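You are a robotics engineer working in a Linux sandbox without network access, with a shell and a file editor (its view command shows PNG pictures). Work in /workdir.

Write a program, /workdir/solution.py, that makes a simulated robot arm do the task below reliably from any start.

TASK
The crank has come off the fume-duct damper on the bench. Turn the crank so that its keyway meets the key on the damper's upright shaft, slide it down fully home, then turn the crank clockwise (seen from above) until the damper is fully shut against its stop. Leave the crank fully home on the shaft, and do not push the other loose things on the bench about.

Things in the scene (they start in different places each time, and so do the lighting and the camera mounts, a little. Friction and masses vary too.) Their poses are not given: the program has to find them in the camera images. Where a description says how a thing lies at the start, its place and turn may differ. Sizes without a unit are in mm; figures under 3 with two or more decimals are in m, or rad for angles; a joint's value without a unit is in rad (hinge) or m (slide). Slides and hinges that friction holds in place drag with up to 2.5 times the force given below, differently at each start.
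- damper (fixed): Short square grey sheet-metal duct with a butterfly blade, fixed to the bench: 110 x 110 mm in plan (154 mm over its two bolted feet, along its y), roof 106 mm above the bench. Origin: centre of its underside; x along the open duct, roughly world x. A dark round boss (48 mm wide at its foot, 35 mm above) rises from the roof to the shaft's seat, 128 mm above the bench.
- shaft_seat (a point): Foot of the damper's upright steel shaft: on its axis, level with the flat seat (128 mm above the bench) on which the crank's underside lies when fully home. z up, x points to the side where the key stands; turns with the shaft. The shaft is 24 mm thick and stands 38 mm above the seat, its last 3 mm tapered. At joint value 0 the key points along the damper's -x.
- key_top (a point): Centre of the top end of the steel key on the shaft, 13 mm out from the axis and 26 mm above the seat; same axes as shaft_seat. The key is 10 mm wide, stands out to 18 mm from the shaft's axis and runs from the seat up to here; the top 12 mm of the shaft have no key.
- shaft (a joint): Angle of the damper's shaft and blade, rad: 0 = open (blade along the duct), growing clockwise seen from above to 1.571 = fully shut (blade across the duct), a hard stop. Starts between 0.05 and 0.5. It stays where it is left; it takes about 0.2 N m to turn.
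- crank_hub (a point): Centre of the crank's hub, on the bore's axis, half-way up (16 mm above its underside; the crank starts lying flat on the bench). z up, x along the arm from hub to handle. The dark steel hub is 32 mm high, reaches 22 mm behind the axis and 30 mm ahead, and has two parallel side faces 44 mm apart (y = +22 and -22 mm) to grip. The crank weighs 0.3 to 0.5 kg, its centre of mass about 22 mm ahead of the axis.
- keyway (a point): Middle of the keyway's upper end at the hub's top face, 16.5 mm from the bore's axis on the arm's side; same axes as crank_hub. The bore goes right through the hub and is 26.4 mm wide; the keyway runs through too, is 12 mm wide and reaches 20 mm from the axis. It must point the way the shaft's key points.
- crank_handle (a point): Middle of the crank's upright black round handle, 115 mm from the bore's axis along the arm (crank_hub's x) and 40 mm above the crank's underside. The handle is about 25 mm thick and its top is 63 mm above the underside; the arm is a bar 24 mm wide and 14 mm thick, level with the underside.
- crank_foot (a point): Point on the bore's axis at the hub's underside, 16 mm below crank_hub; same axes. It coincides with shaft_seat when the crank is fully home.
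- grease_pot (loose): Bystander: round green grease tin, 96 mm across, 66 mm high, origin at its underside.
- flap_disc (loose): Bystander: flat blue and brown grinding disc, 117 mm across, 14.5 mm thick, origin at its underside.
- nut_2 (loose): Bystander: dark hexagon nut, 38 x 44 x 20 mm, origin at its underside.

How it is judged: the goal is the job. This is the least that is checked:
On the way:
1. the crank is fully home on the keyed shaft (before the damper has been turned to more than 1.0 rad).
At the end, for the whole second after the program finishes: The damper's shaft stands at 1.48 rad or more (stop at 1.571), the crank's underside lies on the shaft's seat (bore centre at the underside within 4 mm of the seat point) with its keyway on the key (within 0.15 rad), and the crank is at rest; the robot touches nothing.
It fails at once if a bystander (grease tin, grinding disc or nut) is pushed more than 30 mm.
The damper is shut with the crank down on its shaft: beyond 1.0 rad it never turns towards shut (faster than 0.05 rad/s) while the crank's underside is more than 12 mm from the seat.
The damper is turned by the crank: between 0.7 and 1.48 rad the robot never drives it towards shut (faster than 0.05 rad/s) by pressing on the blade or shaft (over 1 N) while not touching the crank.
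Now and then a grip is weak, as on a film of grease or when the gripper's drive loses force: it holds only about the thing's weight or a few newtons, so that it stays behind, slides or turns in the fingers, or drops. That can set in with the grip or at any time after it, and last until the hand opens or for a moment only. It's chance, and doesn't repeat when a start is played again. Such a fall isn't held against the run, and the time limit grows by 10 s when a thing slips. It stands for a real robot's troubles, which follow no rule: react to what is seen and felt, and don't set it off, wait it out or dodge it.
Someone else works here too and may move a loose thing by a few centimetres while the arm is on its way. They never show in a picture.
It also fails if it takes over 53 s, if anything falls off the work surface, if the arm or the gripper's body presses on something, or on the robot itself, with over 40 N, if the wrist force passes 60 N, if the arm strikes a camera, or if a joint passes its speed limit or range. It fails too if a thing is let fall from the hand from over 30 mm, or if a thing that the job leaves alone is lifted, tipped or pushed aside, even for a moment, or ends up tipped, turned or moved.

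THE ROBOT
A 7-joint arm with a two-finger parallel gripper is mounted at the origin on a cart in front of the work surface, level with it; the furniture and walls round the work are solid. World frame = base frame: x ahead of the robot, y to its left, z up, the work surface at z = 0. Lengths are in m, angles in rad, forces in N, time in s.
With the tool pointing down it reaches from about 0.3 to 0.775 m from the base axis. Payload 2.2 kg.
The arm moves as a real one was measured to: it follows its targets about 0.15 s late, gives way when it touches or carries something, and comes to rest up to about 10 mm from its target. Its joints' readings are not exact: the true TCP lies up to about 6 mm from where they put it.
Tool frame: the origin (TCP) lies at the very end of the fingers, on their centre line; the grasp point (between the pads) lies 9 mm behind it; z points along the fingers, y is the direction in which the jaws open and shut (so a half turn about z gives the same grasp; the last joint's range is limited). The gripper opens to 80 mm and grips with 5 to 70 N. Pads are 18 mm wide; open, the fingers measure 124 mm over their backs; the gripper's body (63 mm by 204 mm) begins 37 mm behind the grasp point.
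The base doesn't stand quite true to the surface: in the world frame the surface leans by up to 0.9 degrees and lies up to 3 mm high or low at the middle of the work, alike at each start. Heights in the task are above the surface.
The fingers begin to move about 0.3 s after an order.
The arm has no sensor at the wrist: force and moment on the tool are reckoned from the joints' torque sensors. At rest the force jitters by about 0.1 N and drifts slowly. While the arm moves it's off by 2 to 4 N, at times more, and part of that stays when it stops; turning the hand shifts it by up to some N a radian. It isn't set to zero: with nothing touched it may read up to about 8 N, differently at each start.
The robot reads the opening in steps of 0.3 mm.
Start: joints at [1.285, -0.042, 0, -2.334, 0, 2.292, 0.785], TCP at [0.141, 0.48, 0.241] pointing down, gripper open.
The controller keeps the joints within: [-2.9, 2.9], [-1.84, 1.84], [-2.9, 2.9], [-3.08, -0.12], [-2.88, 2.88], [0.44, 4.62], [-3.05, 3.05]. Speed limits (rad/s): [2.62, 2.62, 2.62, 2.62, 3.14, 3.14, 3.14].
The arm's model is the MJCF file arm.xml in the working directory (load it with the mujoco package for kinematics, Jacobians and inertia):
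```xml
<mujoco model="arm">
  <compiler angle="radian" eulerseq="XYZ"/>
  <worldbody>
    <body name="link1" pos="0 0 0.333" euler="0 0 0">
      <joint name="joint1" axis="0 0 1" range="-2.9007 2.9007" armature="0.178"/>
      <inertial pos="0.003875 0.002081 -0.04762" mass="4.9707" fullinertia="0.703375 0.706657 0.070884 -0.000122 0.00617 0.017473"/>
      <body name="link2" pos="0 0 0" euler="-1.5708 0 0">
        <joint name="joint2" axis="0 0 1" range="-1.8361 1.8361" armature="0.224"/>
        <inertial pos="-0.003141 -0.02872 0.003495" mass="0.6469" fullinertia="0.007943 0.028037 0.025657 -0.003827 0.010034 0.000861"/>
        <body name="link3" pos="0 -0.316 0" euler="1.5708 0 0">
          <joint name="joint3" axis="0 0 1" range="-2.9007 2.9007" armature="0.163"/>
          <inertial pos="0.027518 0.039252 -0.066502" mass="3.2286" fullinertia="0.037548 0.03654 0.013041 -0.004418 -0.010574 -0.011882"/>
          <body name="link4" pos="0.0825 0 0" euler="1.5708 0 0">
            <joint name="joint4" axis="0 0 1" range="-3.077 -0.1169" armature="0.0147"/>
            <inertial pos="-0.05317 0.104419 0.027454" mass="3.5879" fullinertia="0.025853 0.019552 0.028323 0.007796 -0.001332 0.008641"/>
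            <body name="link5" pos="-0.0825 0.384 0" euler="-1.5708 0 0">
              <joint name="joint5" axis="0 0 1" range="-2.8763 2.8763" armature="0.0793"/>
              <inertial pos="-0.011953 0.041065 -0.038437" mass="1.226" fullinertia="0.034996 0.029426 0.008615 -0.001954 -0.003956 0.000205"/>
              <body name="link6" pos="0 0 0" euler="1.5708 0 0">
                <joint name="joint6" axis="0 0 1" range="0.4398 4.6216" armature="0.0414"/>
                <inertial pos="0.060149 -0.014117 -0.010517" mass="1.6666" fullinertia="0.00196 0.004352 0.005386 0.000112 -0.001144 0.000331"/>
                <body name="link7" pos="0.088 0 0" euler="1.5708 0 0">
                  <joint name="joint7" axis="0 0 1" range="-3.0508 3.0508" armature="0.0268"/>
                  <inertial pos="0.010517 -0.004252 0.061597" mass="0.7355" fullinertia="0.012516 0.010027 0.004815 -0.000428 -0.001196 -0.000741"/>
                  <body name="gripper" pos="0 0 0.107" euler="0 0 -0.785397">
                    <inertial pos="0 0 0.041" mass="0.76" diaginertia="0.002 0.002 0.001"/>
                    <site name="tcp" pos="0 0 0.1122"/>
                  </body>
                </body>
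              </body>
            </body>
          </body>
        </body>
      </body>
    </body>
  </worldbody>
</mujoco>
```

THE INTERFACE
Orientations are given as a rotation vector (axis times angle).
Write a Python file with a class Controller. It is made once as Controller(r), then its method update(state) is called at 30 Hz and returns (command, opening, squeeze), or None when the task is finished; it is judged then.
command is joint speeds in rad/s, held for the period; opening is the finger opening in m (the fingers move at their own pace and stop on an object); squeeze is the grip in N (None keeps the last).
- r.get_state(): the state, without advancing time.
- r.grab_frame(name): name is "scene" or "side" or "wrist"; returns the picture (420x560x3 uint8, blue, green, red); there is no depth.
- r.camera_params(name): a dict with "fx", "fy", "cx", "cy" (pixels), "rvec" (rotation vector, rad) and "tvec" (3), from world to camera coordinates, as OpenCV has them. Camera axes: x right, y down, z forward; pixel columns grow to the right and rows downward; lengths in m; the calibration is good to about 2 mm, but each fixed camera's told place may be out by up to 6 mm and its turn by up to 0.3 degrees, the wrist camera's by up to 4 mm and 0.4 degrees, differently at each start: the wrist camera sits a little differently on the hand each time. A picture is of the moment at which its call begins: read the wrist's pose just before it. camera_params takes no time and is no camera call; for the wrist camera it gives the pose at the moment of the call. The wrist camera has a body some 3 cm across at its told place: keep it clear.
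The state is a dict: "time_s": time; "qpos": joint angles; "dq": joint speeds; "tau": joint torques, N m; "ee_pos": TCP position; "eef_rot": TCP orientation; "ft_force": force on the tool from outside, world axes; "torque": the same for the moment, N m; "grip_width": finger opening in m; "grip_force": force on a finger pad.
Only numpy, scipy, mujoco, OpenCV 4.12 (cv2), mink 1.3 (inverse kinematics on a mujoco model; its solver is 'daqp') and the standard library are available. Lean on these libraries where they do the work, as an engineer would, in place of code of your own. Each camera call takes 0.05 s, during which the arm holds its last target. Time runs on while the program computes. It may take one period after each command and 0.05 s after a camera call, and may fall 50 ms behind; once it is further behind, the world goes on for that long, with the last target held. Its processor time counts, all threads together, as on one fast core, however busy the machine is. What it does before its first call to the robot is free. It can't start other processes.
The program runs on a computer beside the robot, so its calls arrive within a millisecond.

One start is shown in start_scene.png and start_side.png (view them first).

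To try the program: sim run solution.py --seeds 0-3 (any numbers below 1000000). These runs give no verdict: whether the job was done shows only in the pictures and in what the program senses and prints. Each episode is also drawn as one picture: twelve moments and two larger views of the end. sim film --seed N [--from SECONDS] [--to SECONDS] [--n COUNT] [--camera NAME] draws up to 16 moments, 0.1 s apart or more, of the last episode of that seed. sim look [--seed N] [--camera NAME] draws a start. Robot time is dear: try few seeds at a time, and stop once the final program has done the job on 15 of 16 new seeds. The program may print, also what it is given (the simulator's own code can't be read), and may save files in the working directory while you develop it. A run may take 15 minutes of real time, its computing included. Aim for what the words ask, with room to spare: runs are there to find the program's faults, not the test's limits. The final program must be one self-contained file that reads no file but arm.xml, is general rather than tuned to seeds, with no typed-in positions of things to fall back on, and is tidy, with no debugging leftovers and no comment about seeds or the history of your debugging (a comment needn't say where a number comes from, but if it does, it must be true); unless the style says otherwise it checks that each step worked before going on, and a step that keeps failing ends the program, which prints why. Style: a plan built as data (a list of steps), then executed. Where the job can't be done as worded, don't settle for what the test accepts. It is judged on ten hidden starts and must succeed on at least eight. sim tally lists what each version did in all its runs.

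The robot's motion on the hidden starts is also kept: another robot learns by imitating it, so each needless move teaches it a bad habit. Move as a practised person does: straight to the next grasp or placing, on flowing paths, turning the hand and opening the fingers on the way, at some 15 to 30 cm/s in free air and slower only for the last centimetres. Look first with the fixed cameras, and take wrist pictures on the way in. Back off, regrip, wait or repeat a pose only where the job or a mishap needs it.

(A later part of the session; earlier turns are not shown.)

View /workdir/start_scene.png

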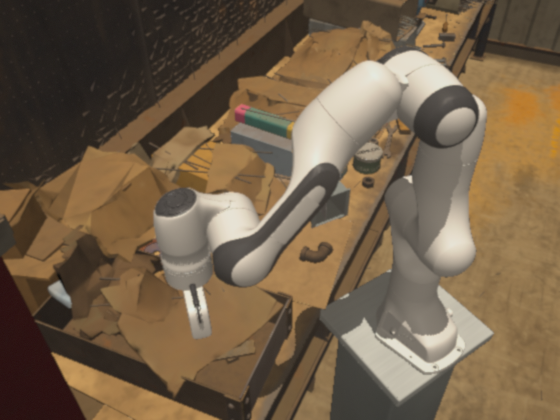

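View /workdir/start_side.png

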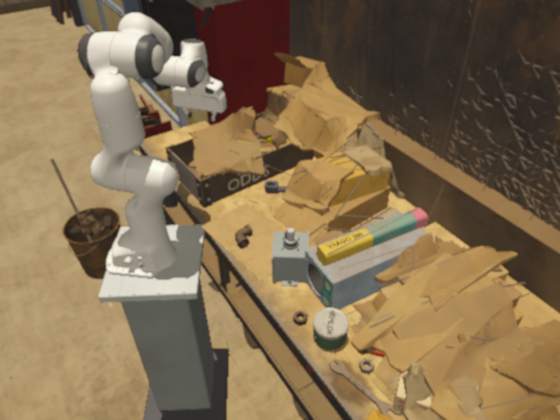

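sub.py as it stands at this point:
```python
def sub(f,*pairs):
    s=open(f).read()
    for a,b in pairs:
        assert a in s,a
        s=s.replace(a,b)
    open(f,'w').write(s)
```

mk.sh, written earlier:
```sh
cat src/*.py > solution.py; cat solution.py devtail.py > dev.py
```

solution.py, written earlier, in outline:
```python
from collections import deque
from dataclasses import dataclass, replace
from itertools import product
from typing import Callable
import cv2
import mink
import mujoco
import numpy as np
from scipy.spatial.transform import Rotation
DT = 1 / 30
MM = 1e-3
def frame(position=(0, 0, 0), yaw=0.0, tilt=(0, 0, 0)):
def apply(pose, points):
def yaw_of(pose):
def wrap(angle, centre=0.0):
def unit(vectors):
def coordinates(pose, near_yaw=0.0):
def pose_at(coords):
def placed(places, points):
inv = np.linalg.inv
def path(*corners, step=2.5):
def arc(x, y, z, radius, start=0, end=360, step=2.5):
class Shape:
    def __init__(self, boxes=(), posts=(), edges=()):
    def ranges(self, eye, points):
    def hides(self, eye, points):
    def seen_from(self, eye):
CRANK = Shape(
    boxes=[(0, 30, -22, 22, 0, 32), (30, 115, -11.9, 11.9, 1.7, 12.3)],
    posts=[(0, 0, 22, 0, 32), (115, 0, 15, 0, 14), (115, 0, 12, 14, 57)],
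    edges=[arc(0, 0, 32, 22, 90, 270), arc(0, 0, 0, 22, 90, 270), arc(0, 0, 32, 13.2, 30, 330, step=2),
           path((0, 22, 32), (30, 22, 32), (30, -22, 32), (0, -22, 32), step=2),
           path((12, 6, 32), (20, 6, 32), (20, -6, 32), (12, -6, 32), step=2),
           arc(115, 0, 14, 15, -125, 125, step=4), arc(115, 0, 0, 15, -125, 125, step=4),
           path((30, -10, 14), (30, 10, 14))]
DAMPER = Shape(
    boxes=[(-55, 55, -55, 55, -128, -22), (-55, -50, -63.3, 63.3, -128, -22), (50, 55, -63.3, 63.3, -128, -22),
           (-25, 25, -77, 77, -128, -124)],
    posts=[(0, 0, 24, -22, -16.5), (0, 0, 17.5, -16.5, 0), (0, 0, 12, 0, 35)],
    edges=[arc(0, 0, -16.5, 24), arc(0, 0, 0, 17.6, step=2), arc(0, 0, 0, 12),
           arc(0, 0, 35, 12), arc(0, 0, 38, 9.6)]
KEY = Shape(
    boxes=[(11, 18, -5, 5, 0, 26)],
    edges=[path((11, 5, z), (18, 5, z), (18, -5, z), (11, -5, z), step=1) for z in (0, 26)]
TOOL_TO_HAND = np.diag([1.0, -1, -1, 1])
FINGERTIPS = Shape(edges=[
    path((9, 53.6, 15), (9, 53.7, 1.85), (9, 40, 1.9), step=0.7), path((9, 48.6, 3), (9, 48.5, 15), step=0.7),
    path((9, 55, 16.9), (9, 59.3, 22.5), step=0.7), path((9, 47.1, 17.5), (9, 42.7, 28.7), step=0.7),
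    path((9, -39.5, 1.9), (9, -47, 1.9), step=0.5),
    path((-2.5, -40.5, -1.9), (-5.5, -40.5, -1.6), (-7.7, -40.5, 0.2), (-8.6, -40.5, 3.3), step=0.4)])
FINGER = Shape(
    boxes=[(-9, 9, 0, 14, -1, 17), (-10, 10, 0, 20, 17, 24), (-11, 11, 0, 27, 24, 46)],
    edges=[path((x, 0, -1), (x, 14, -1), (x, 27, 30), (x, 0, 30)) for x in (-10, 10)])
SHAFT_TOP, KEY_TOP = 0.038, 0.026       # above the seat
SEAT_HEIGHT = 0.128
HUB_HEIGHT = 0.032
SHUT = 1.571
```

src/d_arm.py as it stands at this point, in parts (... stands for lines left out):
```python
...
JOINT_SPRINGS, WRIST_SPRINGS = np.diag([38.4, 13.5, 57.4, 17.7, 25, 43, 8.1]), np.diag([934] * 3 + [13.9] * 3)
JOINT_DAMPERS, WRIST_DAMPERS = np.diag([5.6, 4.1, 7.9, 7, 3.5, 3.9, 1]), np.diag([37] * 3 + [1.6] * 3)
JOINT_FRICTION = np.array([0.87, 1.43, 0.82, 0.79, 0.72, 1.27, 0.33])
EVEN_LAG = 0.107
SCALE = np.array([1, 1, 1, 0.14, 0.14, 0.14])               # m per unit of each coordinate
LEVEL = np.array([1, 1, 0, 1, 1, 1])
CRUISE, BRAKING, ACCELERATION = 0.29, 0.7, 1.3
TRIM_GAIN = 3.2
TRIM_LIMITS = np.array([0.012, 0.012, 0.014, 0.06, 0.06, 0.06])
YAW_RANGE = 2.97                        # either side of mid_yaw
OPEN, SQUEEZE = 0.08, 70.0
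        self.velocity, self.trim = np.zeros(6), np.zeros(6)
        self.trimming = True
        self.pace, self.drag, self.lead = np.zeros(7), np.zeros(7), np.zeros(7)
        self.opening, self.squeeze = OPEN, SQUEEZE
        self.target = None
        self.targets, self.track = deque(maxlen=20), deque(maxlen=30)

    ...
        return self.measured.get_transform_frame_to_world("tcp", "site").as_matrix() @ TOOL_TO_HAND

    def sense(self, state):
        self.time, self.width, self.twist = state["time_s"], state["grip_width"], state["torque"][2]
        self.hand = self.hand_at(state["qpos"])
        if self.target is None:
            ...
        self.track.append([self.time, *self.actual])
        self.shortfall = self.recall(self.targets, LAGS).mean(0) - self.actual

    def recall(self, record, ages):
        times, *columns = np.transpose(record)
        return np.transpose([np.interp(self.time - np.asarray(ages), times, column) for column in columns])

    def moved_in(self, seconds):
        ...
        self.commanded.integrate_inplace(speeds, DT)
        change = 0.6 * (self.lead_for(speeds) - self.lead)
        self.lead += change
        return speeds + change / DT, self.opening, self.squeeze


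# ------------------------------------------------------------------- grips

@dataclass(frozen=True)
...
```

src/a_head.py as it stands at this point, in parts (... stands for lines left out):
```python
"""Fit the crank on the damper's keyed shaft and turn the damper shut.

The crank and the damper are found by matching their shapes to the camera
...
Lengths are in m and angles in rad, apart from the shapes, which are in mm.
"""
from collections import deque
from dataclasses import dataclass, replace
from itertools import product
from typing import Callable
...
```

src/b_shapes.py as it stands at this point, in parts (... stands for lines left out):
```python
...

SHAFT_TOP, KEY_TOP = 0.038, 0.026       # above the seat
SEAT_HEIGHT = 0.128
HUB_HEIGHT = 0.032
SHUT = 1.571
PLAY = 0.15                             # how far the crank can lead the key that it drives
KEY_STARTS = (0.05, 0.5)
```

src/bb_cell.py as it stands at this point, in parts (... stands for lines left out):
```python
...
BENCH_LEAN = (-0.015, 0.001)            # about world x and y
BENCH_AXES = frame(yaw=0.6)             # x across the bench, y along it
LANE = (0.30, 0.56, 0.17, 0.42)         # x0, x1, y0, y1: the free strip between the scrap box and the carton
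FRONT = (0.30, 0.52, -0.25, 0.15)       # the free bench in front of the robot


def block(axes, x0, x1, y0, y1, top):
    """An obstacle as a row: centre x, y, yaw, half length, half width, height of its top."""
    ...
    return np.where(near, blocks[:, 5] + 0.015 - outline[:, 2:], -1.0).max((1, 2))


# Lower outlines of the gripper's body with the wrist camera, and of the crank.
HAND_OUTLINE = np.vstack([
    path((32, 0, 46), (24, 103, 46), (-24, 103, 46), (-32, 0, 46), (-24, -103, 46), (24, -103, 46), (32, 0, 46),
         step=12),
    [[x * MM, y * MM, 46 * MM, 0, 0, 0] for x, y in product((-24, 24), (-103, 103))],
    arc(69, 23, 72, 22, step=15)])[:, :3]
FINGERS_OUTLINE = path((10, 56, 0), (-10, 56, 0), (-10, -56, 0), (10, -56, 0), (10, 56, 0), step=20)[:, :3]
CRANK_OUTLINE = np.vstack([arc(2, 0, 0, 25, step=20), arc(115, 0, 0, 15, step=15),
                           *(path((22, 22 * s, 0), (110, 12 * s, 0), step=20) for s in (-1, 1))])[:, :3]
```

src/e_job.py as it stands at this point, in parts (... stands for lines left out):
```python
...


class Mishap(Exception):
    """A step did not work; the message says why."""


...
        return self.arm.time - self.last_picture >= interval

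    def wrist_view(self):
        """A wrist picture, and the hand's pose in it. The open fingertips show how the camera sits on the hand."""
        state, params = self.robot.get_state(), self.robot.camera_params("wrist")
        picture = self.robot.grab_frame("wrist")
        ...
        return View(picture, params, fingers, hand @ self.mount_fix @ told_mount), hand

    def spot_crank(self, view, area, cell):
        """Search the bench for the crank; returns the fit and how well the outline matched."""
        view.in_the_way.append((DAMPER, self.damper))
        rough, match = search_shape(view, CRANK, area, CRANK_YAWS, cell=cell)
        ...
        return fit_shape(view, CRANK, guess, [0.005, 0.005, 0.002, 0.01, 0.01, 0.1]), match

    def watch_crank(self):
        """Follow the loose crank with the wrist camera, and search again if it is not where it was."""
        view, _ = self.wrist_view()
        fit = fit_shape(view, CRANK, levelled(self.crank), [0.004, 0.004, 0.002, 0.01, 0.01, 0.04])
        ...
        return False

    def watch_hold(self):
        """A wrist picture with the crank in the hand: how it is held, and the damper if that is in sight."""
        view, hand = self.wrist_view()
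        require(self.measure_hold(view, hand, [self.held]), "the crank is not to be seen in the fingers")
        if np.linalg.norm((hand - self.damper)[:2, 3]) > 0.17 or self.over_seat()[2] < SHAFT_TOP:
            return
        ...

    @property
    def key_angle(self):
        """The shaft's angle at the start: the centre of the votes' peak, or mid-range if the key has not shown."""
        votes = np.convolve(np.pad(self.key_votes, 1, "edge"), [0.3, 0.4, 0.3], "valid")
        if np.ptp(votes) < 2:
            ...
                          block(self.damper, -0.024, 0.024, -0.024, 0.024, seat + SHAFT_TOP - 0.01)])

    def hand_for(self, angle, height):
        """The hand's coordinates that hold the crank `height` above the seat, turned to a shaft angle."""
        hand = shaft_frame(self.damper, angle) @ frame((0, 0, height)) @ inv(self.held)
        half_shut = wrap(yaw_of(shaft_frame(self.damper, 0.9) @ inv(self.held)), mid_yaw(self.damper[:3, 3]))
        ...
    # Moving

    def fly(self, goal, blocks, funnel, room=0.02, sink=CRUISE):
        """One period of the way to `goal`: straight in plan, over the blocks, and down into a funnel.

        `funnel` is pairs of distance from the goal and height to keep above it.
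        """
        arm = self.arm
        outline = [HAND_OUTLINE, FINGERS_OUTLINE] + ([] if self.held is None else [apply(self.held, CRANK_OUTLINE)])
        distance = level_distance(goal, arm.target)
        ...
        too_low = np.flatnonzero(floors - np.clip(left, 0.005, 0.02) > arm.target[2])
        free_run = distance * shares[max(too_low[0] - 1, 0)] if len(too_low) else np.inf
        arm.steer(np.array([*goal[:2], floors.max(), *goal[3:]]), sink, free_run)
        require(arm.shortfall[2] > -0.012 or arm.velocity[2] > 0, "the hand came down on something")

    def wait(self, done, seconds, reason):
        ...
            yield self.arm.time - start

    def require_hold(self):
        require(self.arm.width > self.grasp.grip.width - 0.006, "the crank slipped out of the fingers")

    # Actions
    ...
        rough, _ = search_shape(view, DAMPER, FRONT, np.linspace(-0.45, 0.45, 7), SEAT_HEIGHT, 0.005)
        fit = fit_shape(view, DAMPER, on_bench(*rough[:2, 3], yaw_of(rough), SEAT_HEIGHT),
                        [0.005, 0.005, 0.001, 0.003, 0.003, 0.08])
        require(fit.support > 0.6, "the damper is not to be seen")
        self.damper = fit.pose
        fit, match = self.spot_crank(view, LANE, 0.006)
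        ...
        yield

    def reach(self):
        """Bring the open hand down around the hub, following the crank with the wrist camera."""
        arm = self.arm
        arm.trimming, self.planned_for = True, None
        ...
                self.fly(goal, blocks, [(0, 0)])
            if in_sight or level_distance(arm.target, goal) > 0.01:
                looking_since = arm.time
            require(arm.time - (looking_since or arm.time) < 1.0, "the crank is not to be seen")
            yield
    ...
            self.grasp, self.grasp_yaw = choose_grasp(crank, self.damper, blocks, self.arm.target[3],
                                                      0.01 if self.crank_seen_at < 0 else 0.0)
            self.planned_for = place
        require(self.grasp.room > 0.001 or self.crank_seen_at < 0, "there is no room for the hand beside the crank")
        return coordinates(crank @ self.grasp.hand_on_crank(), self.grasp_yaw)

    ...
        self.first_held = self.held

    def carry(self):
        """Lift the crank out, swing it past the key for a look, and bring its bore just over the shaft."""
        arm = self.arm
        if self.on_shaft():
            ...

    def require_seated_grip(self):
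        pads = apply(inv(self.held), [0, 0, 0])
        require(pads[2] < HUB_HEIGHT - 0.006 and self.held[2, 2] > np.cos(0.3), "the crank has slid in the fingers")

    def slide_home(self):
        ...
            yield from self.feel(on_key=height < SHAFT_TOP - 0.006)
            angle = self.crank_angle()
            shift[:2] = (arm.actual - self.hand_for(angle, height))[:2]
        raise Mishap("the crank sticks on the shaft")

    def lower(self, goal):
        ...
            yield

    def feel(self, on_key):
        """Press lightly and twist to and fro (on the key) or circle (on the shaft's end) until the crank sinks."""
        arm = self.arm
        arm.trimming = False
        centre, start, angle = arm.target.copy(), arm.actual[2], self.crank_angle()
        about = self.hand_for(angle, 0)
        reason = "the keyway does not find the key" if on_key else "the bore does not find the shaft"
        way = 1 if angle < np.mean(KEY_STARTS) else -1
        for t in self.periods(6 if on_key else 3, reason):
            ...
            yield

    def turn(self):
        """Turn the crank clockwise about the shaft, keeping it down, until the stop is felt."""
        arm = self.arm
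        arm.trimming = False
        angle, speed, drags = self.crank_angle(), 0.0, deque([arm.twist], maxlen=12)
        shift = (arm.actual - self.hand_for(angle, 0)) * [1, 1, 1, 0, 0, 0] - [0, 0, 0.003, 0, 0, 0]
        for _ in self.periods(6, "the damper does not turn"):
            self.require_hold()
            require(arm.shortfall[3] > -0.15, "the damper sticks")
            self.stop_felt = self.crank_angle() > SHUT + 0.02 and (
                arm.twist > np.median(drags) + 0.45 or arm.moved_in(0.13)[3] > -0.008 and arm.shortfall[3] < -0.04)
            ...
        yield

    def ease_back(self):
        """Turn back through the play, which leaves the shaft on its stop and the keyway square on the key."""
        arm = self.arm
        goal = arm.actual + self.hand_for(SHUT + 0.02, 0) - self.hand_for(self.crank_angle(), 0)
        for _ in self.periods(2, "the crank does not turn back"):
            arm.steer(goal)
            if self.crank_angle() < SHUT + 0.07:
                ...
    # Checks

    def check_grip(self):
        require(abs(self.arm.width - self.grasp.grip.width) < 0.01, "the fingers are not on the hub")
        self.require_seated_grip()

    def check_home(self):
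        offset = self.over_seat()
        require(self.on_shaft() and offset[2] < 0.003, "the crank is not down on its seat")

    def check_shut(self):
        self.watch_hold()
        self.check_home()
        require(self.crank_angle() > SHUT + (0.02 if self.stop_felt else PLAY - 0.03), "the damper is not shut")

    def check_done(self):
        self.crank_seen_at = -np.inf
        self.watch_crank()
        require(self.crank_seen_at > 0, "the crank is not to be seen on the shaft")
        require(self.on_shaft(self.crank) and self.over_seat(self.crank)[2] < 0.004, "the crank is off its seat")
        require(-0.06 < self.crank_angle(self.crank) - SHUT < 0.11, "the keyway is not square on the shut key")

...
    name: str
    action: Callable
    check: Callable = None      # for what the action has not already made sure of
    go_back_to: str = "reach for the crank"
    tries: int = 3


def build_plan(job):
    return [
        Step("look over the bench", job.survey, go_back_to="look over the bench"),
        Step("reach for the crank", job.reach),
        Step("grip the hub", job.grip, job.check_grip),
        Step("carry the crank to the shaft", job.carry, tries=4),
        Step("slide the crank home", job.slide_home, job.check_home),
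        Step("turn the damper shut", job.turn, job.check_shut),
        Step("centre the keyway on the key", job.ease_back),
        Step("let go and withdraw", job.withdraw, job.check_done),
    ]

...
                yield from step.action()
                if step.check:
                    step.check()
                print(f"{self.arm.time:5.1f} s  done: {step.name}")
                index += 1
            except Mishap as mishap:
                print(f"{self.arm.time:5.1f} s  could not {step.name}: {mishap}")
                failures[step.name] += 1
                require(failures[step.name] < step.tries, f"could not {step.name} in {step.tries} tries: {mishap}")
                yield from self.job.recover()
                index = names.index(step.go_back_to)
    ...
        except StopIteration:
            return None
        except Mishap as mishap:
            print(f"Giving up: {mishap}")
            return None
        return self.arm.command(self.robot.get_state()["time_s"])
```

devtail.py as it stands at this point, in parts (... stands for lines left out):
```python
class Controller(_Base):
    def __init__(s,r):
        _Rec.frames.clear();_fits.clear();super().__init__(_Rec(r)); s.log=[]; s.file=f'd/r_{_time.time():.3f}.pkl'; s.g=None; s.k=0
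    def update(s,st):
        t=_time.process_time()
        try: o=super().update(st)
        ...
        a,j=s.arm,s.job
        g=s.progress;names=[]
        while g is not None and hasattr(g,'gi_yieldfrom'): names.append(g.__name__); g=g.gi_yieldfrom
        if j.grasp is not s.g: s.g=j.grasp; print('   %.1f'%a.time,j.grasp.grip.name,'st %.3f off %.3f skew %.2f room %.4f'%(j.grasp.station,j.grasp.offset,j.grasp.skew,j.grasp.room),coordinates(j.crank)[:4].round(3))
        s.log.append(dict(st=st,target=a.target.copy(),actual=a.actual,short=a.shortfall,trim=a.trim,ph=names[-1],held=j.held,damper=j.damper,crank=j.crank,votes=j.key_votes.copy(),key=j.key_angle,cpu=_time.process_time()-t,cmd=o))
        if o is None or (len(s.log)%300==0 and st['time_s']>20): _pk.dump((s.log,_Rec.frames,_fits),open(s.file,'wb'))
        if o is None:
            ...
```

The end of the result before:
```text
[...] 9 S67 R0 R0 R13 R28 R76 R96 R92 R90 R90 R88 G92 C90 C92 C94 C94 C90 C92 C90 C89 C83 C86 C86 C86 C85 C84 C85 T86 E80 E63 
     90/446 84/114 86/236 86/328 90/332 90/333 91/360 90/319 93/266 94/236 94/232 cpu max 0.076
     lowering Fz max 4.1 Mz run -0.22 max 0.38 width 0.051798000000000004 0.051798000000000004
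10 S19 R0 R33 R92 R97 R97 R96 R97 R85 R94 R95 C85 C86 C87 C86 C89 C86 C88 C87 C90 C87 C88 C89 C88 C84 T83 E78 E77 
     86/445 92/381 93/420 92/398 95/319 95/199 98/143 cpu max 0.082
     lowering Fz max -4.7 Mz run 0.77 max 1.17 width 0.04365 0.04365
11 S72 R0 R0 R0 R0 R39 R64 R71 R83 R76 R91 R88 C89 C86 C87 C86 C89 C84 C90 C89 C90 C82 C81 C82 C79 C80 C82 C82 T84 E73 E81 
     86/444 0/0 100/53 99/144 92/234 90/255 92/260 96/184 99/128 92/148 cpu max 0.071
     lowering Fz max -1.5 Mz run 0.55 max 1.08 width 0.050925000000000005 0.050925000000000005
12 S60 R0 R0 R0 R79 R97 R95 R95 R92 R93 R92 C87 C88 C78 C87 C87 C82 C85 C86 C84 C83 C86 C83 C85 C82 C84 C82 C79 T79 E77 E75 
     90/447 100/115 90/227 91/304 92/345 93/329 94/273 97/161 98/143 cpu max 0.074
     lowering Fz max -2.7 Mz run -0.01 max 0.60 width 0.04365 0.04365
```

```bash
cd /workdir; python - <<'E'
from sub import sub
s=open('src/d_arm.py').read()
s=s[:s.index("# ------------------------------------------------------------------- grips")]+'''# ------------------------------------------------------------------ grasps

@dataclass(frozen=True)
class Grip:
    """A way to hold the hub from above."""
    turn: float             # the hand's yaw on the crank
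    height: float           # of the fingertips above the crank's underside
    stations: tuple         # where along the crank the hand may be centred, best first
    cost: float
    peek: tuple             # the key shows best from this far off the shaft, in the hand's x and y


GRIPS = [
    Grip(0.0, 0.015, (0.019, 0.011), 0.0, (0.012, -0.048)),     # by the sides, camera over the arm
    Grip(np.pi, 0.015, (0.019, 0.011), 0.0, (-0.03, 0.03)),     # by the sides, camera behind the bore
    Grip(-np.pi / 2, 0.019, (0.004,), 0.3, (-0.01, 0.045))]     # by the ends, one finger over the arm
HUB_RIM = np.vstack([arc(0, 0, 0, 22, 90, 270, step=0.5),
                     path((0, 22, 0), (30, 22, 0), (30, -22, 0), (0, -22, 0), step=0.5)])[:, :3]


class Grasp:
    """A grip that may be skewed, or come down off centre, to keep the hand away from a wall."""

    def __init__(self, grip, station, skew, offset):
        self.grip = grip
        centred = frame((station, 0, grip.height), grip.turn + skew)
        rim = apply(inv(centred), HUB_RIM)
        between_pads, near_pads = (rim[abs(rim[:, 0]) < reach, 1] for reach in (0.009, 0.012))
        middle = (between_pads.max() + between_pads.min()) / 2
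        self.width = np.ptp(between_pads)
        self.open_hand = centred @ frame((0, middle + offset, 0))       # the hand on the crank, before closing
        self.held = inv(centred @ frame((0, middle, 0)))                # the crank in the hand, after closing
        self.held_square = inv(frame((station, 0, grip.height), grip.turn))
        self.finger_room = OPEN / 2 - abs(near_pads - middle - offset).max()
        self.cost = grip.cost + 5 * abs(skew) + 25 * abs(offset) + 25 * (grip.stations[0] - station)


GRASPS = [grasp for grip in GRIPS
          for station, skew, offset in product(grip.stations, np.linspace(-0.48, 0.48, 9), np.arange(-4, 5) * 0.003)
          if (grasp := Grasp(grip, station, skew, offset)).finger_room > 0.0045]
GRASP_PLACES = np.array([coordinates(grasp.open_hand)[:4] for grasp in GRASPS])
GRASP_COSTS = np.array([grasp.cost for grasp in GRASPS])


def choose_grasp(crank, damper, blocks, hand_yaw, doubt):
    """The plainest grasp that keeps the hand off the blocks and lets the wrist do the whole job with little turning.

    Returns the grasp, the hand's yaw for it and the room it leaves. `doubt` is extra room to prefer.
    """
    places = np.c_[apply(crank, GRASP_PLACES[:, :3]), GRASP_PLACES[:, 3] + yaw_of(crank)]
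    places[:, 3] = wrap(places[:, 3], mid_yaw(places))
    room = clearance(places, HAND_OUTLINE, blocks)
    middle = mid_yaw(damper[:3, 3])
    half_shut = wrap(yaw_of(shaft_frame(damper, HALF_SHUT)) + GRASP_PLACES[:, 3], middle)
    overreach = np.maximum(abs(places[:, 3] - mid_yaw(places)), abs(half_shut - middle) + HALF_SHUT) - YAW_RANGE
    turning = abs(places[:, 3] - hand_yaw) + abs(half_shut + HALF_SHUT - np.mean(KEY_STARTS) - places[:, 3])
    cost = (GRASP_COSTS + 0.25 * turning + 100 * np.maximum(overreach, 0)
            + 50 * np.maximum(0.014 + doubt - room, 0) + 600 * np.maximum(0.007 - room, 0))
    best = cost.argmin()
    return GRASPS[best], places[best, 3], room[best]


'''
open('src/d_arm.py','w').write(s)
sub('src/d_arm.py',('''self.time, self.width, self.twist = state["time_s"], state["grip_width"], state["torque"][2]''','''self.time, self.twist = state["time_s"], state["torque"][2]
        self.width, self.pad_force = state["grip_width"], state["grip_force"]'''),
("EVEN_LAG = 0.107\n","EVEN_LAG = 0.107                        # s; the joints' differing damper lags are evened out to this\n"),
("TRIM_GAIN = 3.2\n","TRIM_GAIN = 3.2                         # per s, at rest\n"),
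('''    def recall(self, record, ages):
''','''    def recall(self, record, ages):
        """Coordinates from a timed record, as they were so many seconds ago."""
'''))
sub('src/a_head.py',("dataclass, replace","dataclass"))
sub('src/b_shapes.py',("KEY_STARTS = (0.05, 0.5)","KEY_STARTS = (0.05, 0.5)\nHALF_SHUT = 0.87                        # the middle of the crank's whole swing"))
sub('src/bb_cell.py',("# Lower outlines of the gripper's body with the wrist camera, and of the crank.","# Lower outlines of the gripper's body, wrist camera and open fingers, and of the crank."),
('''    arc(69, 23, 72, 22, step=15)])[:, :3]
FINGERS_OUTLINE = path((10, 56, 0), (-10, 56, 0), (-10, -56, 0), (10, -56, 0), (10, 56, 0), step=20)[:, :3]
''','''    arc(69, 23, 72, 22, step=15),
    path((10, 56, 0), (-10, 56, 0), (-10, -56, 0), (10, -56, 0), (10, 56, 0), step=20)])[:, :3]
'''),("in front of the robot\n","in front of the robot\nIN_REACH = (0.24, 0.58, -0.30, 0.42)\n"))
E
cat > src/e_job.py <<'E'
# ----------------------------------------------------------------- the job

KEY_ANGLES = np.arange(KEY_STARTS[0] - 0.09, KEY_STARTS[1] + 0.1, 0.03)
CRANK_YAWS = np.arange(24) * np.pi / 12
LOOK_HEIGHT = 0.22
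HOVER = SHAFT_TOP + 0.007
UP = np.array([0, 0, 1.0, 0, 0, 0])


class Mishap(Exception):
    """A step did not work; the message says why."""


def require(condition, reason):
    if not condition:
        raise Mishap(reason)


def best_fit(fits):
    return max(fits, key=lambda fit: fit.support)


class Job:
    """What is known of the scene, and the actions, checks and remedies. Actions yield once per control period."""

    def __init__(self, robot, arm):
        self.robot, self.arm = robot, arm
        self.mount_fix, self.mount_support = np.eye(4), 0.0
        self.last_picture = -np.inf
        self.damper, self.damper_seen = None, False     # seen: from close by, with the wrist camera
        self.key_votes = np.zeros(len(KEY_ANGLES))
        self.crank, self.crank_known = None, False      # where it lies when not held; unless known, only a hint
        self.sighting = None                            # when, and from how far, the wrist camera last saw it there
        self.grasp, self.grasp_yaw, self.grasp_room, self.planned_for = None, None, None, None
        self.pick = None                                # the hand's coordinates at the grasp
        self.held, self.held_width = None, None         # the crank in the hand's frame, and the opening on it
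        self.hold_unseen = 0                            # pictures in a row that did not show the held crank
        self.stop_felt = False

    # Seeing

    def fixed_view(self, name):
        return View(self.robot.grab_frame(name), self.robot.camera_params(name))

    def picture_due(self, interval):
        return self.arm.time - self.last_picture >= interval

    def wrist_view(self):
        """A wrist picture, and the hand's pose in it. The open fingertips show how the camera sits on the hand."""
        state, params = self.robot.get_state(), self.robot.camera_params("wrist")
        picture = self.robot.grab_frame("wrist")
        self.last_picture = state["time_s"]
        told_hand = frame(state["ee_pos"], tilt=state["eef_rot"]) @ TOOL_TO_HAND
        told_mount = inv(frame(params["tvec"], tilt=params["rvec"]) @ told_hand)
        if self.mount_support < 0.93 and state["grip_width"] > OPEN - MM:
            tips = fit_shape(View(picture, params, pose=self.mount_fix @ told_mount), FINGERTIPS, np.eye(4),
                             [0.003] * 3 + [0.004] * 3)
            if tips.support > max(self.mount_support, 0.6):
                self.mount_fix, self.mount_support = inv(tips.pose) @ self.mount_fix, tips.support
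        hand = self.arm.hand_at(state["qpos"])
        fingers = [(FINGER, hand @ frame(yaw=yaw) @ frame((0, state["grip_width"] / 2, 0))) for yaw in (0, np.pi)]
        return View(picture, params, fingers, hand @ self.mount_fix @ told_mount), hand

    def spot_crank(self, view, area, cell):
        """Search the bench for the crank; returns the fit and how well the outline matched."""
        view.in_the_way.append((DAMPER, self.damper))
        rough, match = search_shape(view, CRANK, area, CRANK_YAWS, cell=cell)
        guess = on_bench(*rough[:2, 3], yaw_of(rough))
        return fit_shape(view, CRANK, guess, [0.005, 0.005, 0.002, 0.02, 0.02, 0.1]), match

    def spot_crank_on_shaft(self, view):
        angle = self.crank_angle(self.crank)
        return best_fit(fit_shape(view, CRANK, shaft_frame(self.damper, angle + turn) @ frame((0, 0, height)),
                                  [0.002, 0.002, 0.002, tilt, tilt, 0.1])
                        for (height, tilt), turn in product(((0, 0.01), (KEY_TOP, 0.08)), (-0.25, 0, 0.25)))

    def watch_crank(self):
        """Follow the loose crank with the wrist camera, and search again if it is not where it was."""
        view, hand = self.wrist_view()
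        at_shaft = self.near_shaft(self.crank)
        fit = fit_shape(view, CRANK, self.crank if at_shaft else levelled(self.crank),
                        [0.004, 0.004, 0.002, 0.01, 0.01, 0.04])
        if fit.count < 80 and self.crank_known:
            return False
        found = fit.support > (0.55 if self.on_shaft(fit.pose) else 0.62)
        if not found and at_shaft:
            fit = self.spot_crank_on_shaft(view)
            found = fit.support > 0.55
        if not found:
            x, y, _ = apply(self.crank, [0.03, 0, 0])
            span = 0.08 if self.crank_known else 0.15
            fit, match = self.spot_crank(view, (x - span, x + span, y - span, y + span), 0.005)
            found = match > 0.45 and fit.support > 0.55
        if not found or fit.count < 80:
            return False
        self.crank, self.crank_known = fit.pose, True
        self.sighting = self.last_picture, np.linalg.norm((hand - fit.pose)[:3, 3])
        return True

    def watch_hold(self):
        """A wrist picture with the crank in the hand: how it is held, and the damper if that is in sight."""
        view, hand = self.wrist_view()
        fit = fit_shape(view, CRANK, hand @ self.held, [0.0015] * 3 + [0.02] * 3)
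        if fit.support < 0.6:
            fit = best_fit([fit] + [fit_shape(view, CRANK, hand @ guess, [0.004] * 3 + [0.1] * 3)
                                    for guess in (self.held, self.grasp.held_square)])
        self.hold_unseen = 0 if fit.support > 0.5 else self.hold_unseen + 1
        if not self.hold_unseen:
            self.held, self.held_width = inv(hand) @ fit.pose, self.arm.width
        if np.linalg.norm((hand - self.damper)[:2, 3]) < 0.17 and self.over_seat()[2] > SHAFT_TOP:
            view.in_the_way.append((CRANK, hand @ self.held))
            self.watch_damper(view)

    def watch_damper(self, view):
        spread = ([0.002, 0.002, 0.002, 0.005, 0.005, 0.02] if self.damper_seen else
                  [0.007, 0.010, 0.003, 0.005, 0.005, 0.04])
        fit = fit_shape(view, DAMPER, levelled(self.damper), spread)
        if fit.support > 0.7 and fit.count > 130:
            self.damper, self.damper_seen = fit.pose, True
            self.key_votes += key_evidence(view, self.damper, KEY_ANGLES)

    # Reckoning. Without an argument, `crank` is the crank in the hand.

    @property
    def key_angle(self):
        """The shaft's angle at the start: the centre of the votes' peak, or mid-range if the key has not shown."""
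        votes = np.convolve(np.pad(self.key_votes, 1, "edge"), [0.3, 0.4, 0.3], "valid")
        if np.ptp(votes) < 2:
            return np.mean(KEY_STARTS)
        near_peak = abs(KEY_ANGLES - KEY_ANGLES[votes.argmax()]) < 0.1
        weights = np.maximum(votes - votes.max() + 0.3 * np.ptp(votes), 0) * near_peak
        return np.clip(np.average(KEY_ANGLES, weights=weights), *KEY_STARTS)

    def on_damper(self, crank=None):
        return inv(self.damper) @ (self.arm.hand @ self.held if crank is None else crank)

    def over_seat(self, crank=None):
        """The crank's foot, measured from the seat."""
        return self.on_damper(crank)[:3, 3]

    def crank_angle(self, crank=None):
        """The shaft angle at which the key points the way the crank does."""
        return wrap(np.pi - yaw_of(self.on_damper(crank)))

    def near_shaft(self, crank=None):
        x, y, z = self.over_seat(crank)
        return np.hypot(x, y) < 0.05 and z > -0.02

    def on_shaft(self, crank=None):
        x, y, z = self.over_seat(crank)
        return np.hypot(x, y) < 0.006 and -0.015 < z < SHAFT_TOP - 0.006

    def blocks(self):
        seat = self.damper[2, 3]
        return np.vstack([FURNITURE, block(self.damper, -0.055, 0.055, -0.064, 0.064, seat - 0.02),
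                          block(self.damper, -0.024, 0.024, -0.024, 0.024, seat + SHAFT_TOP)])

    def hand_for(self, angle, height=0.0):
        """The hand's coordinates that hold the crank `height` above the seat, turned to a shaft angle."""
        half_shut = wrap(yaw_of(shaft_frame(self.damper, HALF_SHUT) @ inv(self.held)), mid_yaw(self.damper[:3, 3]))
        return coordinates(shaft_frame(self.damper, angle) @ frame((0, 0, height)) @ inv(self.held), half_shut)

    def plan_pick(self, blocks):
        """Set the hand's place for the grasp, which is chosen anew when the crank turns out to lie elsewhere."""
        crank = levelled(self.crank)
        place = coordinates(crank, 0 if self.planned_for is None else self.planned_for[3])
        if self.planned_for is None or level_distance(place, self.planned_for) > 0.002:
            self.planned_for = place
            self.grasp, self.grasp_yaw, self.grasp_room = choose_grasp(
                crank, self.damper, blocks, self.arm.target[3], 0.0 if self.sighting else 0.01)
        require(self.grasp_room > 0 or not self.sighting, "there is no room for the hand beside the crank")
        self.pick = coordinates(crank @ self.grasp.open_hand, self.grasp_yaw)

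    # Moving

    def periods(self, seconds, reason):
        """Yields the time since its start, and gives up after so many seconds."""
        start = self.arm.time
        while True:
            require(self.arm.time < start + seconds, reason)
            yield self.arm.time - start

    def fly(self, goal, blocks, funnel, room=0.02, sink=CRUISE):
        """One period of the way to `goal`: straight in plan, over the blocks, and down into a funnel.

        `funnel` is pairs of distance from the goal and height to keep above it;
        `room` is how near to a block the goal itself lies.
        """
        arm = self.arm
        outline = HAND_OUTLINE if self.held is None else np.vstack([HAND_OUTLINE, apply(self.held, CRANK_OUTLINE)])
        distance = level_distance(goal, arm.target)
        shares = np.linspace(0, 1, 2 + min(int(distance / 0.008), 40))
        left = distance * (1 - shares)
        way = arm.target + shares[:, None] * (goal - arm.target)
        floors = np.maximum(safe_heights(way, outline, blocks, np.minimum(room - 0.003 + left / 2, 0.02)),
                            goal[2] + np.interp(left, *np.transpose(funnel)))
        too_low = np.flatnonzero(floors - np.clip(left, 0.005, 0.012) > arm.target[2])
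        free_run = distance * shares[max(too_low[0] - 1, 0)] if len(too_low) else np.inf
        arm.steer(np.array([*goal[:2], floors.max(), *goal[3:]]), sink, free_run)

    def lower(self, goal, speed=0.045):
        """Sink gently towards `goal` until the held crank stops or the goal is reached."""
        arm, pressing = self.arm, 0
        for _ in self.periods(5, "the crank does not come to rest"):
            self.require_hold()
            arm.trimming = LEVEL * (self.over_seat()[2] > SHAFT_TOP)
            arm.steer(goal, sink=speed)
            arm.limit_press(0.01)
            pressing = pressing + 1 if arm.actual[2] - arm.target[2] > 0.006 or arm.target[2] < goal[2] + MM else 0
            if pressing > 5 and arm.moved_in(0.13)[2] > -0.0005:
                return
            yield

    def feel(self, on_key):
        """Press lightly and twist to and fro (on the key) or circle (on the shaft's end) until the crank sinks."""
        arm = self.arm
        centre, height, angle = arm.actual.copy(), arm.actual[2], self.crank_angle()
        arm.trimming = False
        way = 1 if angle < np.mean(KEY_STARTS) else -1
        reason = "the keyway does not find the key" if on_key else "the bore does not find the shaft"
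        for t in self.periods(5.5 if on_key else 3, reason):
            self.require_hold()
            if on_key:
                twist = way * np.interp(t, [0.1, 0.6, 1.6, 3.2, 5.3], [0, 0.2, -0.2, 0.5, -0.45])
                arm.target = centre + self.hand_for(angle + twist) - self.hand_for(angle)
            else:
                arm.target = centre + min(0.006 * t, 0.01) * np.array([np.cos(7 * t), np.sin(7 * t), 0, 0, 0, 0])
            arm.target[2] = arm.actual[2] - 0.004
            if arm.actual[2] < height - (0.0015 if on_key else 0.003):
                return
            yield

    def let_go(self):
        arm = self.arm
        if self.held is not None:
            self.crank, self.held = arm.hand @ self.held, None
        arm.opening, place = OPEN, arm.target.copy()
        for _ in self.periods(2, "the fingers do not open"):
            if arm.width > self.grasp.width + 0.014:
                return
            arm.steer(place)
            yield

    # Actions

    def survey(self):
        """Find the damper, and as much of the crank as shows, from the side camera."""
        view = self.fixed_view("side")
        rough, _ = search_shape(view, DAMPER, FRONT, np.linspace(-0.45, 0.45, 7), SEAT_HEIGHT, 0.005)
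        fit = fit_shape(view, DAMPER, on_bench(*rough[:2, 3], yaw_of(rough), SEAT_HEIGHT),
                        [0.005, 0.005, 0.001, 0.003, 0.003, 0.08])
        require(fit.support > 0.6, "the damper is not to be seen")
        self.damper = fit.pose
        fit, match = self.spot_crank(view, LANE, 0.006)
        self.crank, self.crank_known = fit.pose, match > 0.42 and fit.support > 0.58
        yield

    def reach(self):
        """Bring the open hand down around the hub, following the crank with the wrist camera."""
        arm = self.arm
        arm.trimming, self.planned_for, self.sighting = True, None, None
        hopeful_until = np.inf
        for _ in self.periods(12, "the hand does not get to the crank"):
            if self.picture_due(0.27) and np.linalg.norm((arm.hand - self.crank)[:2, 3]) < 0.24:
                self.watch_crank()
            # Loose paper can hide the crank for the last few centimetres.
            sure = self.sighting and (self.last_picture - self.sighting[0] < 0.4 or self.sighting[1] < 0.14)
            blocks = FURNITURE if self.on_shaft(self.crank) else self.blocks()
            if self.crank_known:
                self.plan_pick(blocks)
                goal = self.pick
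                stay_up = 0.16 if not self.sighting else 0.09 if not sure else 0.03 * (arm.width < OPEN - 0.004)
                self.fly(goal, blocks, [(0.003, stay_up), (0.02, max(stay_up, 0.06)), (0.25, 0.22)],
                         self.grasp_room, sink=0.04 + 2.2 * max(arm.target[2] - goal[2], 0))
                if not stay_up and abs(arm.actual[2] - goal[2]) < 0.006 and level_distance(arm.actual, goal) < 0.005:
                    return
            else:
                goal = np.array([*apply(self.crank, [0.03, 0, 0])[:2], LOOK_HEIGHT, arm.target[3], 0, 0])
                self.fly(goal, self.blocks(), [(0, 0), (0.05, -0.1)])
            if sure or level_distance(arm.target, goal) > 0.01:
                hopeful_until = np.inf
            hopeful_until = min(hopeful_until, arm.time + 1.3)
            require(arm.time < hopeful_until, "the crank is not to be seen")
            require(arm.shortfall[2] > -0.013 or arm.velocity[2] > 0, "the hand came down on something")
            yield

    def grip(self):
        arm = self.arm
        arm.opening = 0.0
        widths = deque(maxlen=4)
        for _ in self.periods(2.5, "the fingers do not close"):
            arm.steer(self.pick, sink=0.05)
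            arm.trimming = arm.width > OPEN - 0.005
            widths.append(arm.width)
            if arm.width < OPEN - 0.01 and np.ptp(widths) < 0.0007:
                break
            yield
        require(HUB_WIDTH - 0.003 < arm.width < self.grasp.width + 0.006, "the fingers are not on the hub")
        self.held, self.held_width, self.hold_unseen = self.grasp.held, arm.width, 0
        self.watch_hold()

    def carry(self):
        """Lift the crank out, swing it past the key for a look, and bring its bore just over the shaft."""
        arm = self.arm
        if self.on_shaft():
            return
        arm.trimming, peeking = True, True
        for _ in self.periods(10, "the crank does not get over the shaft"):
            self.require_hold()
            goal = self.hand_for(self.key_angle, HOVER)
            distance = level_distance(arm.target, goal)
            if distance > level_distance(arm.target, self.pick) + 0.1:
                self.require_firm_grip()
            if self.picture_due(0.2 if distance < 0.13 else 0.35):
                self.watch_hold()
                self.require_deep_grip()
                require(self.hold_unseen < 5, "the crank is not to be seen in the fingers")
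            if peeking and arm.target[2] < self.pick[2] + 0.03:
                arm.steer(arm.target + 0.2 * UP)
            elif peeking:
                peek = goal + [*apply(frame(yaw=goal[3]), (*self.grasp.grip.peek, 0.04)), 0, 0, 0]
                self.fly(peek, self.blocks(), [(0, 0), (0.15, -0.2)])
                peeking = not (self.damper_seen and level_distance(arm.target, peek) < 0.02)
            else:
                self.fly(goal, FURNITURE, [(0.002, 0), (0.05, 0.04)], sink=0.05 + 2.5 * abs(arm.target[2] - goal[2]))
                x, y, z = self.over_seat()
                if np.hypot(x, y) < 0.0015 and z < HOVER + 0.006 and distance < 0.003 and not self.hold_unseen:
                    return
            yield

    def slide_home(self):
        """Lower the crank; where it stops short, feel for the bore or the key."""
        arm = self.arm
        angle = self.crank_angle() if self.over_seat()[2] < KEY_TOP - 0.005 else self.key_angle
        shift = np.zeros(6)
        for _ in range(4):
            yield from self.lower(self.hand_for(angle, -0.011) + shift)
            self.watch_hold()
            height = self.over_seat()[2]
            if height < 0.003:
                return
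            yield from self.feel(on_key=height < SHAFT_TOP - 0.006)
            angle = self.crank_angle()
            shift[:2] = (arm.actual - self.hand_for(angle))[:2]
        raise Mishap("the crank sticks on the shaft")

    def turn(self):
        """Turn the crank clockwise about the shaft, keeping it down, until the stop is felt."""
        arm = self.arm
        arm.trimming = False
        angle, speed, drags = self.crank_angle(), 0.0, deque([arm.twist], maxlen=12)
        shift = (arm.actual - self.hand_for(angle)) * [1, 1, 1, 0, 0, 0] - 0.003 * UP
        for _ in self.periods(6, "the damper does not turn"):
            require(abs(arm.width - self.held_width) < 0.003, "the crank turns in the fingers")
            require(arm.shortfall[3] > -0.15, "the damper sticks")
            stalled = arm.moved_in(0.13)[3] > -0.008 and arm.shortfall[3] < -0.04
            self.stop_felt = self.crank_angle() > SHUT + 0.04 and (stalled or arm.twist > np.median(drags) + 0.45)
            if self.stop_felt or self.crank_angle() > SHUT + PLAY + 0.08:
                break
            speed = min(speed + 5 * DT, np.clip(4 * (SHUT + PLAY - angle), 0.3, 1.3))
            angle += speed * DT
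            arm.target = self.hand_for(angle) + shift
            drags.append(arm.twist)
            yield
        arm.relax()
        yield

    def ease_back(self):
        """Turn back through the play, which leaves the shaft on its stop and the keyway square on the key."""
        arm = self.arm
        goal = arm.actual + self.hand_for(SHUT + 0.02) - self.hand_for(self.crank_angle())
        for _ in self.periods(2, "the crank does not turn back"):
            arm.steer(goal)
            if self.crank_angle() < SHUT + 0.07:
                return
            yield

    def withdraw(self):
        arm = self.arm
        yield from self.let_go()
        arm.trimming = True
        goal = arm.target + 0.06 * UP
        for _ in self.periods(3, "the hand does not lift"):
            arm.steer(goal)
            if arm.actual[2] > goal[2] - 0.004:
                return
            yield

    # Checks

    def require_hold(self):
        require(self.arm.width > HUB_WIDTH - 0.006, "the crank slipped out of the fingers")

    def require_firm_grip(self):
        require(self.arm.pad_force > SQUEEZE / 4, "the grip is weak")

    def require_deep_grip(self):
        fingertips = inv(self.held)[2, 3]
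        require(fingertips < HUB_HEIGHT - 0.006 and self.held[2, 2] > np.cos(0.3), "the crank has slid in the fingers")

    def check_grip(self):
        self.require_firm_grip()
        self.require_deep_grip()

    def check_home(self):
        require(not self.hold_unseen, "the crank is not to be seen in the fingers")
        require(self.on_shaft() and self.over_seat()[2] < 0.003, "the crank is not down on its seat")

    def check_shut(self):
        self.watch_hold()
        self.check_home()
        require(self.crank_angle() > SHUT + (0.04 if self.stop_felt else PLAY - 0.02), "the damper is not shut")

    def check_done(self):
        require(self.watch_crank(), "the crank is not to be seen on the shaft")
        require(self.on_shaft(self.crank) and self.over_seat(self.crank)[2] < 0.004, "the crank is off its seat")
        require(-0.07 < self.crank_angle(self.crank) - SHUT < 0.11, "the keyway is not square on the key")

    # Remedies

    def look_again(self):
        """Stop, and take a new hint of the crank's place from the fixed cameras."""
        self.arm.relax()
        fit, _ = max((self.spot_crank(self.fixed_view(name), IN_REACH, 0.006) for name in ("side", "scene")),
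                     key=lambda found: found[0].support * found[1])
        if not self.sighting:
            self.crank = fit.pose
        self.crank_known = False
        yield

    def free_the_hand(self):
        """Put the crank down if it still hangs in the fingers, and open them."""
        arm = self.arm
        lifted = self.held is not None and not self.on_shaft()
        if lifted and arm.width > HUB_WIDTH - 0.006:
            with suppress(Mishap):
                yield from self.put_back()
        if lifted and level_distance(arm.actual, self.pick) < 0.02:
            self.held = None
        arm.relax()
        yield from self.let_go()
        self.crank_known = False

    def put_back(self):
        arm = self.arm
        arm.trimming = True
        hang = min(apply(self.held, CRANK_OUTLINE)[:, 2].min() + self.grasp.grip.height, 0.0)
        above = self.pick + (0.015 - hang + 0.03 * bool(self.hold_unseen)) * UP
        for _ in self.periods(6, "the crank does not get back"):
            self.require_hold()
            if arm.target[2] < above[2] + 0.005 and level_distance(arm.target, above) < 0.004:
                break
            self.fly(above, self.blocks(), [(0.004, 0), (0.02, 0.04)], self.grasp_room,
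                     sink=0.05 + 2.5 * abs(arm.target[2] - above[2]))
            yield
        yield from self.lower(self.pick - 0.002 * UP)


# ---------------------------------------------------------------- the plan

@dataclass
class Step:
    name: str
    action: Callable
    check: Callable | None      # for what the action does not itself make sure of
    remedy: Callable | None     # after a failure, before going back
    go_back_to: str
    tries: int = 3


def build_plan(job):
    look, reach = "look over the bench", "reach for the crank"
    return [
        Step(look, job.survey, None, None, look),
        Step(reach, job.reach, None, job.look_again, reach),
        Step("grip the hub", job.grip, job.check_grip, job.free_the_hand, reach),
        Step("carry the crank to the shaft", job.carry, None, job.free_the_hand, reach),
        Step("slide the crank home", job.slide_home, job.check_home, job.free_the_hand, reach),
        Step("turn the damper shut", job.turn, job.check_shut, job.free_the_hand, reach),
        Step("centre the keyway on the key", job.ease_back, None, job.free_the_hand, reach),
        Step("let go and withdraw", job.withdraw, job.check_done, job.free_the_hand, reach),
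    ]


class Controller:
    def __init__(self, robot):
        self.robot, self.arm = robot, Arm()
        self.job = Job(robot, self.arm)
        self.progress = self.execute(build_plan(self.job))

    def execute(self, plan):
        names = [step.name for step in plan]
        index, failures = 0, dict.fromkeys(names, 0)
        while index < len(plan):
            step = plan[index]
            try:
                yield from step.action()
                if step.check:
                    step.check()
                print(f"{self.arm.time:5.1f} s  done: {step.name}")
                index += 1
            except Mishap as mishap:
                print(f"{self.arm.time:5.1f} s  could not {step.name}: {mishap}")
                failures[step.name] += 1
                require(failures[step.name] < step.tries, f"could not {step.name} in {step.tries} tries: {mishap}")
                if step.remedy:
                    yield from step.remedy()
                index = names.index(step.go_back_to)
        job = self.job
        print(f"The damper is shut. The crank's foot is {np.linalg.norm(job.over_seat(job.crank)) / MM:.1f} mm "
              f"from the seat and its keyway points to {job.crank_angle(job.crank):.2f} rad, as the camera sees it.")

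    def update(self, state):
        self.arm.sense(state)
        try:
            next(self.progress)
        except StopIteration:
            return None
        except Mishap as mishap:
            print(f"Giving up: {mishap}")
            return None
        return self.arm.command(self.robot.get_state()["time_s"])
E
python - <<'E'
from sub import sub
sub('src/a_head.py',("from dataclasses","from contextlib import suppress\nfrom dataclasses"))
sub('src/b_shapes.py',("HUB_HEIGHT = 0.032","HUB_WIDTH, HUB_HEIGHT = 0.044, 0.032"))
sub('src/d_arm.py',("self.opening, self.squeeze = OPEN, SQUEEZE","self.opening = OPEN"),("self.opening, self.squeeze\n","self.opening, SQUEEZE\n"))
sub('devtail.py',("j.grasp.grip.name,'st %.3f off %.3f skew %.2f room %.4f'%(j.grasp.station,j.grasp.offset,j.grasp.skew,j.grasp.room)","'grip',GRIPS.index(j.grasp.grip),coordinates(j.grasp.open_hand)[:4].round(3),'w %.4f room %.4f'%(j.grasp.width,j.grasp_room)"),
("        s.log.append(","        o=s.inject(o,names[-1],st)\n        s.log.append("),
("    def update(s,st):","    def inject(s,o,ph,st): return o\n    def update(s,st):"))
E
cat > inj.py <<'E'
import sys
body={
'key':'''
_ka=Job.key_angle.fget
Job.key_angle=property(lambda s:_ka(s)+(.27 if _ka(s)<.27 else -.27))
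_wd=Job.watch_damper
def _w(s,v):
    if s.damper_seen: s.damper=s.damper@frame((-.0035,-.003,0))
    _wd(s,v)
    if s.damper_seen: s.damper=s.damper@frame((.0035,.003,0))
Job.watch_damper=_w
''',
'drop':'''
def _i(s,o,ph,st):
    if o is not None and not s.k and %s: s.k=st['time_s']; print('inject',s.k)
    if o is not None and s.k and st['time_s']<s.k+%s and s.arm.opening==0: return o[0],s.job.held_width+.003,70
    return o
Controller.inject=_i
''','weak':'''
def _i(s,o,ph,st):
    if o is not None and not s.k and %s: s.k=st['time_s']; print('inject',s.k)
    if s.k>0 and s.arm.opening>0: s.k=-1
    if o is not None and s.k>0: return o[0],o[1],5
    return o
Controller.inject=_i
'''}[sys.argv[2]]
open(sys.argv[1],'w').write(open('dev.py').read()+(body%tuple(sys.argv[3:]) if sys.argv[3:] else body))
E
sh mk.sh; python -c "
import solution as s,time,numpy as np
print(len(s.GRASPS));t=time.time();s.choose_grasp(s.on_bench(.4,.3,1),s.on_bench(.44,0,0,.128),s.FURNITURE,1,0);print(time.time()-t)
for c in [(.415,.221,1.11),(.346,.338,-.334),(.395,.354,-1.706),(.524,.306,2.571)]:
  g,y,r=s.choose_grasp(s.on_bench(*c),s.on_bench(.44,-.05,0,.128),s.FURNITURE,1,0);print(s.coordinates(g.open_hand).round(3),y,r,g.width,g.finger_room)
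"
python inj.py i1.py key; python inj.py i2.py weak "ph=='turn' and s.job.crank_angle()>.8"; python inj.py i3.py drop "ph=='carry'" .35
sim run i1.py --seeds 59; sim run i2.py --seeds 12; sim run i3.py --seeds 14
```

```text
291
0.00459599494934082
[ 0.007  0.002  0.019 -1.091  0.     0.   ] 0.01916359657494926 0.006787577955212503 0.058652562217202955 0.010673718891398523
[ 0.018 -0.002  0.015 -0.48   0.     0.   ] -0.8139712009229112 0.013079370186652117 0.05370231719638032 0.012234964829735375
[0.018 0.004 0.015 0.36  0.    0.   ] -1.3460077322019492 0.0072529224710698725 0.05121927589016919 0.011390362054915407
[0.019 0.    0.015 0.    0.    0.   ] 2.5710477876392503 0.008118046031061019 0.044 0.018000000000000002
seed 59: ran (19.24 s, 0.11 s of it while the program computed)
  peaks (forces smoothed over 0.04 s; joint_speed as a share of its limit): {'wrist_N': 17.01, 'joint_speed': 0.49}; upsets: ['crank was moved 15 mm at 1.8 s']
  printed:
      0.2 s  done: look over the bench
       0.2 grip 2 [ 0.012  0.003  0.019 -1.211] w 0.0569 room 0.0010 [ 0.439  0.363 -0.008 -2.424]
       1.7 grip 2 [ 0.013  0.005  0.019 -1.091] w 0.0587 room 0.0066 [ 0.44   0.356 -0.007 -2.476]
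       2.0 grip 2 [ 7.000e-03  1.000e-03  1.900e-02 -1.211e+00] w 0.0569 room 0.0108 [ 0.436  0.341 -0.007 -2.485]
      3.2 s  done: reach for the crank
      3.9 s  done: grip the hub
      7.7 s  done: carry the crank to the shaft
     14.2 s  done: slide the crank home
     16.3 s  done: turn the damper shut
     16.7 s  done: centre the keyway on the key
     17.9 s  done: let go and withdraw
    The damper is shut. The crank's foot is 5.5 mm from the seat and its keyway points to 1.60 rad, as the camera sees it.
    d/r_1799224881.231.pkl mount 0.98 [-0.6 -1.9  0.4] key 0.432 ptp 58 end [-4.  -3.8 -0.4] 1.598 max 1.732 feel 145
seed 59 drawn, picture: /workdir/pics/film_21_59.png
1 run
seed 12: ran (16.94 s, 0.34 s of it while the program computed)
  peaks (forces smoothed over 0.04 s; joint_speed as a share of its limit): {'wrist_N': 13.56, 'joint_speed': 0.44}
  printed:
      0.2 s  done: look over the bench
       0.2 grip 1 [ 0.019 -0.     0.015 -3.142] w 0.0440 room 0.0240 [ 0.387  0.26  -0.006  2.904]
      3.0 s  done: reach for the crank
      3.9 s  done: grip the hub
      6.7 s  done: carry the crank to the shaft
      8.0 s  done: slide the crank home
    inject 8.85
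      9.0 s  could not turn the damper shut: the crank turns in the fingers
     11.2 s  done: reach for the crank
     12.0 s  done: grip the hub
     12.0 s  done: carry the crank to the shaft
     12.4 s  done: slide the crank home
     14.0 s  done: turn the damper shut
     14.4 s  done: centre the keyway on the key
     15.6 s  done: let go and withdraw
    The damper is shut. The crank's foot is 1.1 mm from the seat and its keyway points to 1.56 rad, as the camera sees it.
    d/r_1799224920.545.pkl mount 0.99 [-0.4 -1.2 -2.8] key 0.193 ptp 31 end [-0.7 -0.7 -0.6] 1.564 max 1.746 feel 0
seed 12 drawn, picture: /workdir/pics/film_22_12.png
1 run
seed 14: stopped at 19.69 s: the force at the wrist passed 60 N (19.69 s, 0.38 s of it while the program computed)
  peaks (forces smoothed over 0.04 s; joint_speed as a share of its limit): {'wrist_N': 60.97, 'joint_speed': 0.58}
  printed:
      0.2 s  done: look over the bench
       0.2 grip 2 [ 0.004  0.     0.019 -1.571] w 0.0520 room 0.0323 [ 0.41   0.286 -0.007  1.118]
      3.0 s  done: reach for the crank
      3.8 s  done: grip the hub
    inject 3.7583
      4.1 s  could not carry the crank to the shaft: the grip is weak
      6.8 s  done: reach for the crank
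      7.6 s  done: grip the hub
     11.3 s  done: carry the crank to the shaft
     12.6 s  done: slide the crank home
     13.5 s  could not turn the damper shut: the damper sticks
       14.6 grip 1 [ 0.019 -0.     0.015 -3.142] w 0.0440 room 0.0790 [ 0.446 -0.111  0.129  2.826]
     17.2 s  done: reach for the crank
     18.1 s  done: grip the hub
     18.1 s  done: carry the crank to the shaft
     18.4 s  done: slide the crank home
     19.1 s  could not turn the damper shut: the damper sticks
seed 14 drawn, picture: /workdir/pics/film_23_14.png
1 run
```

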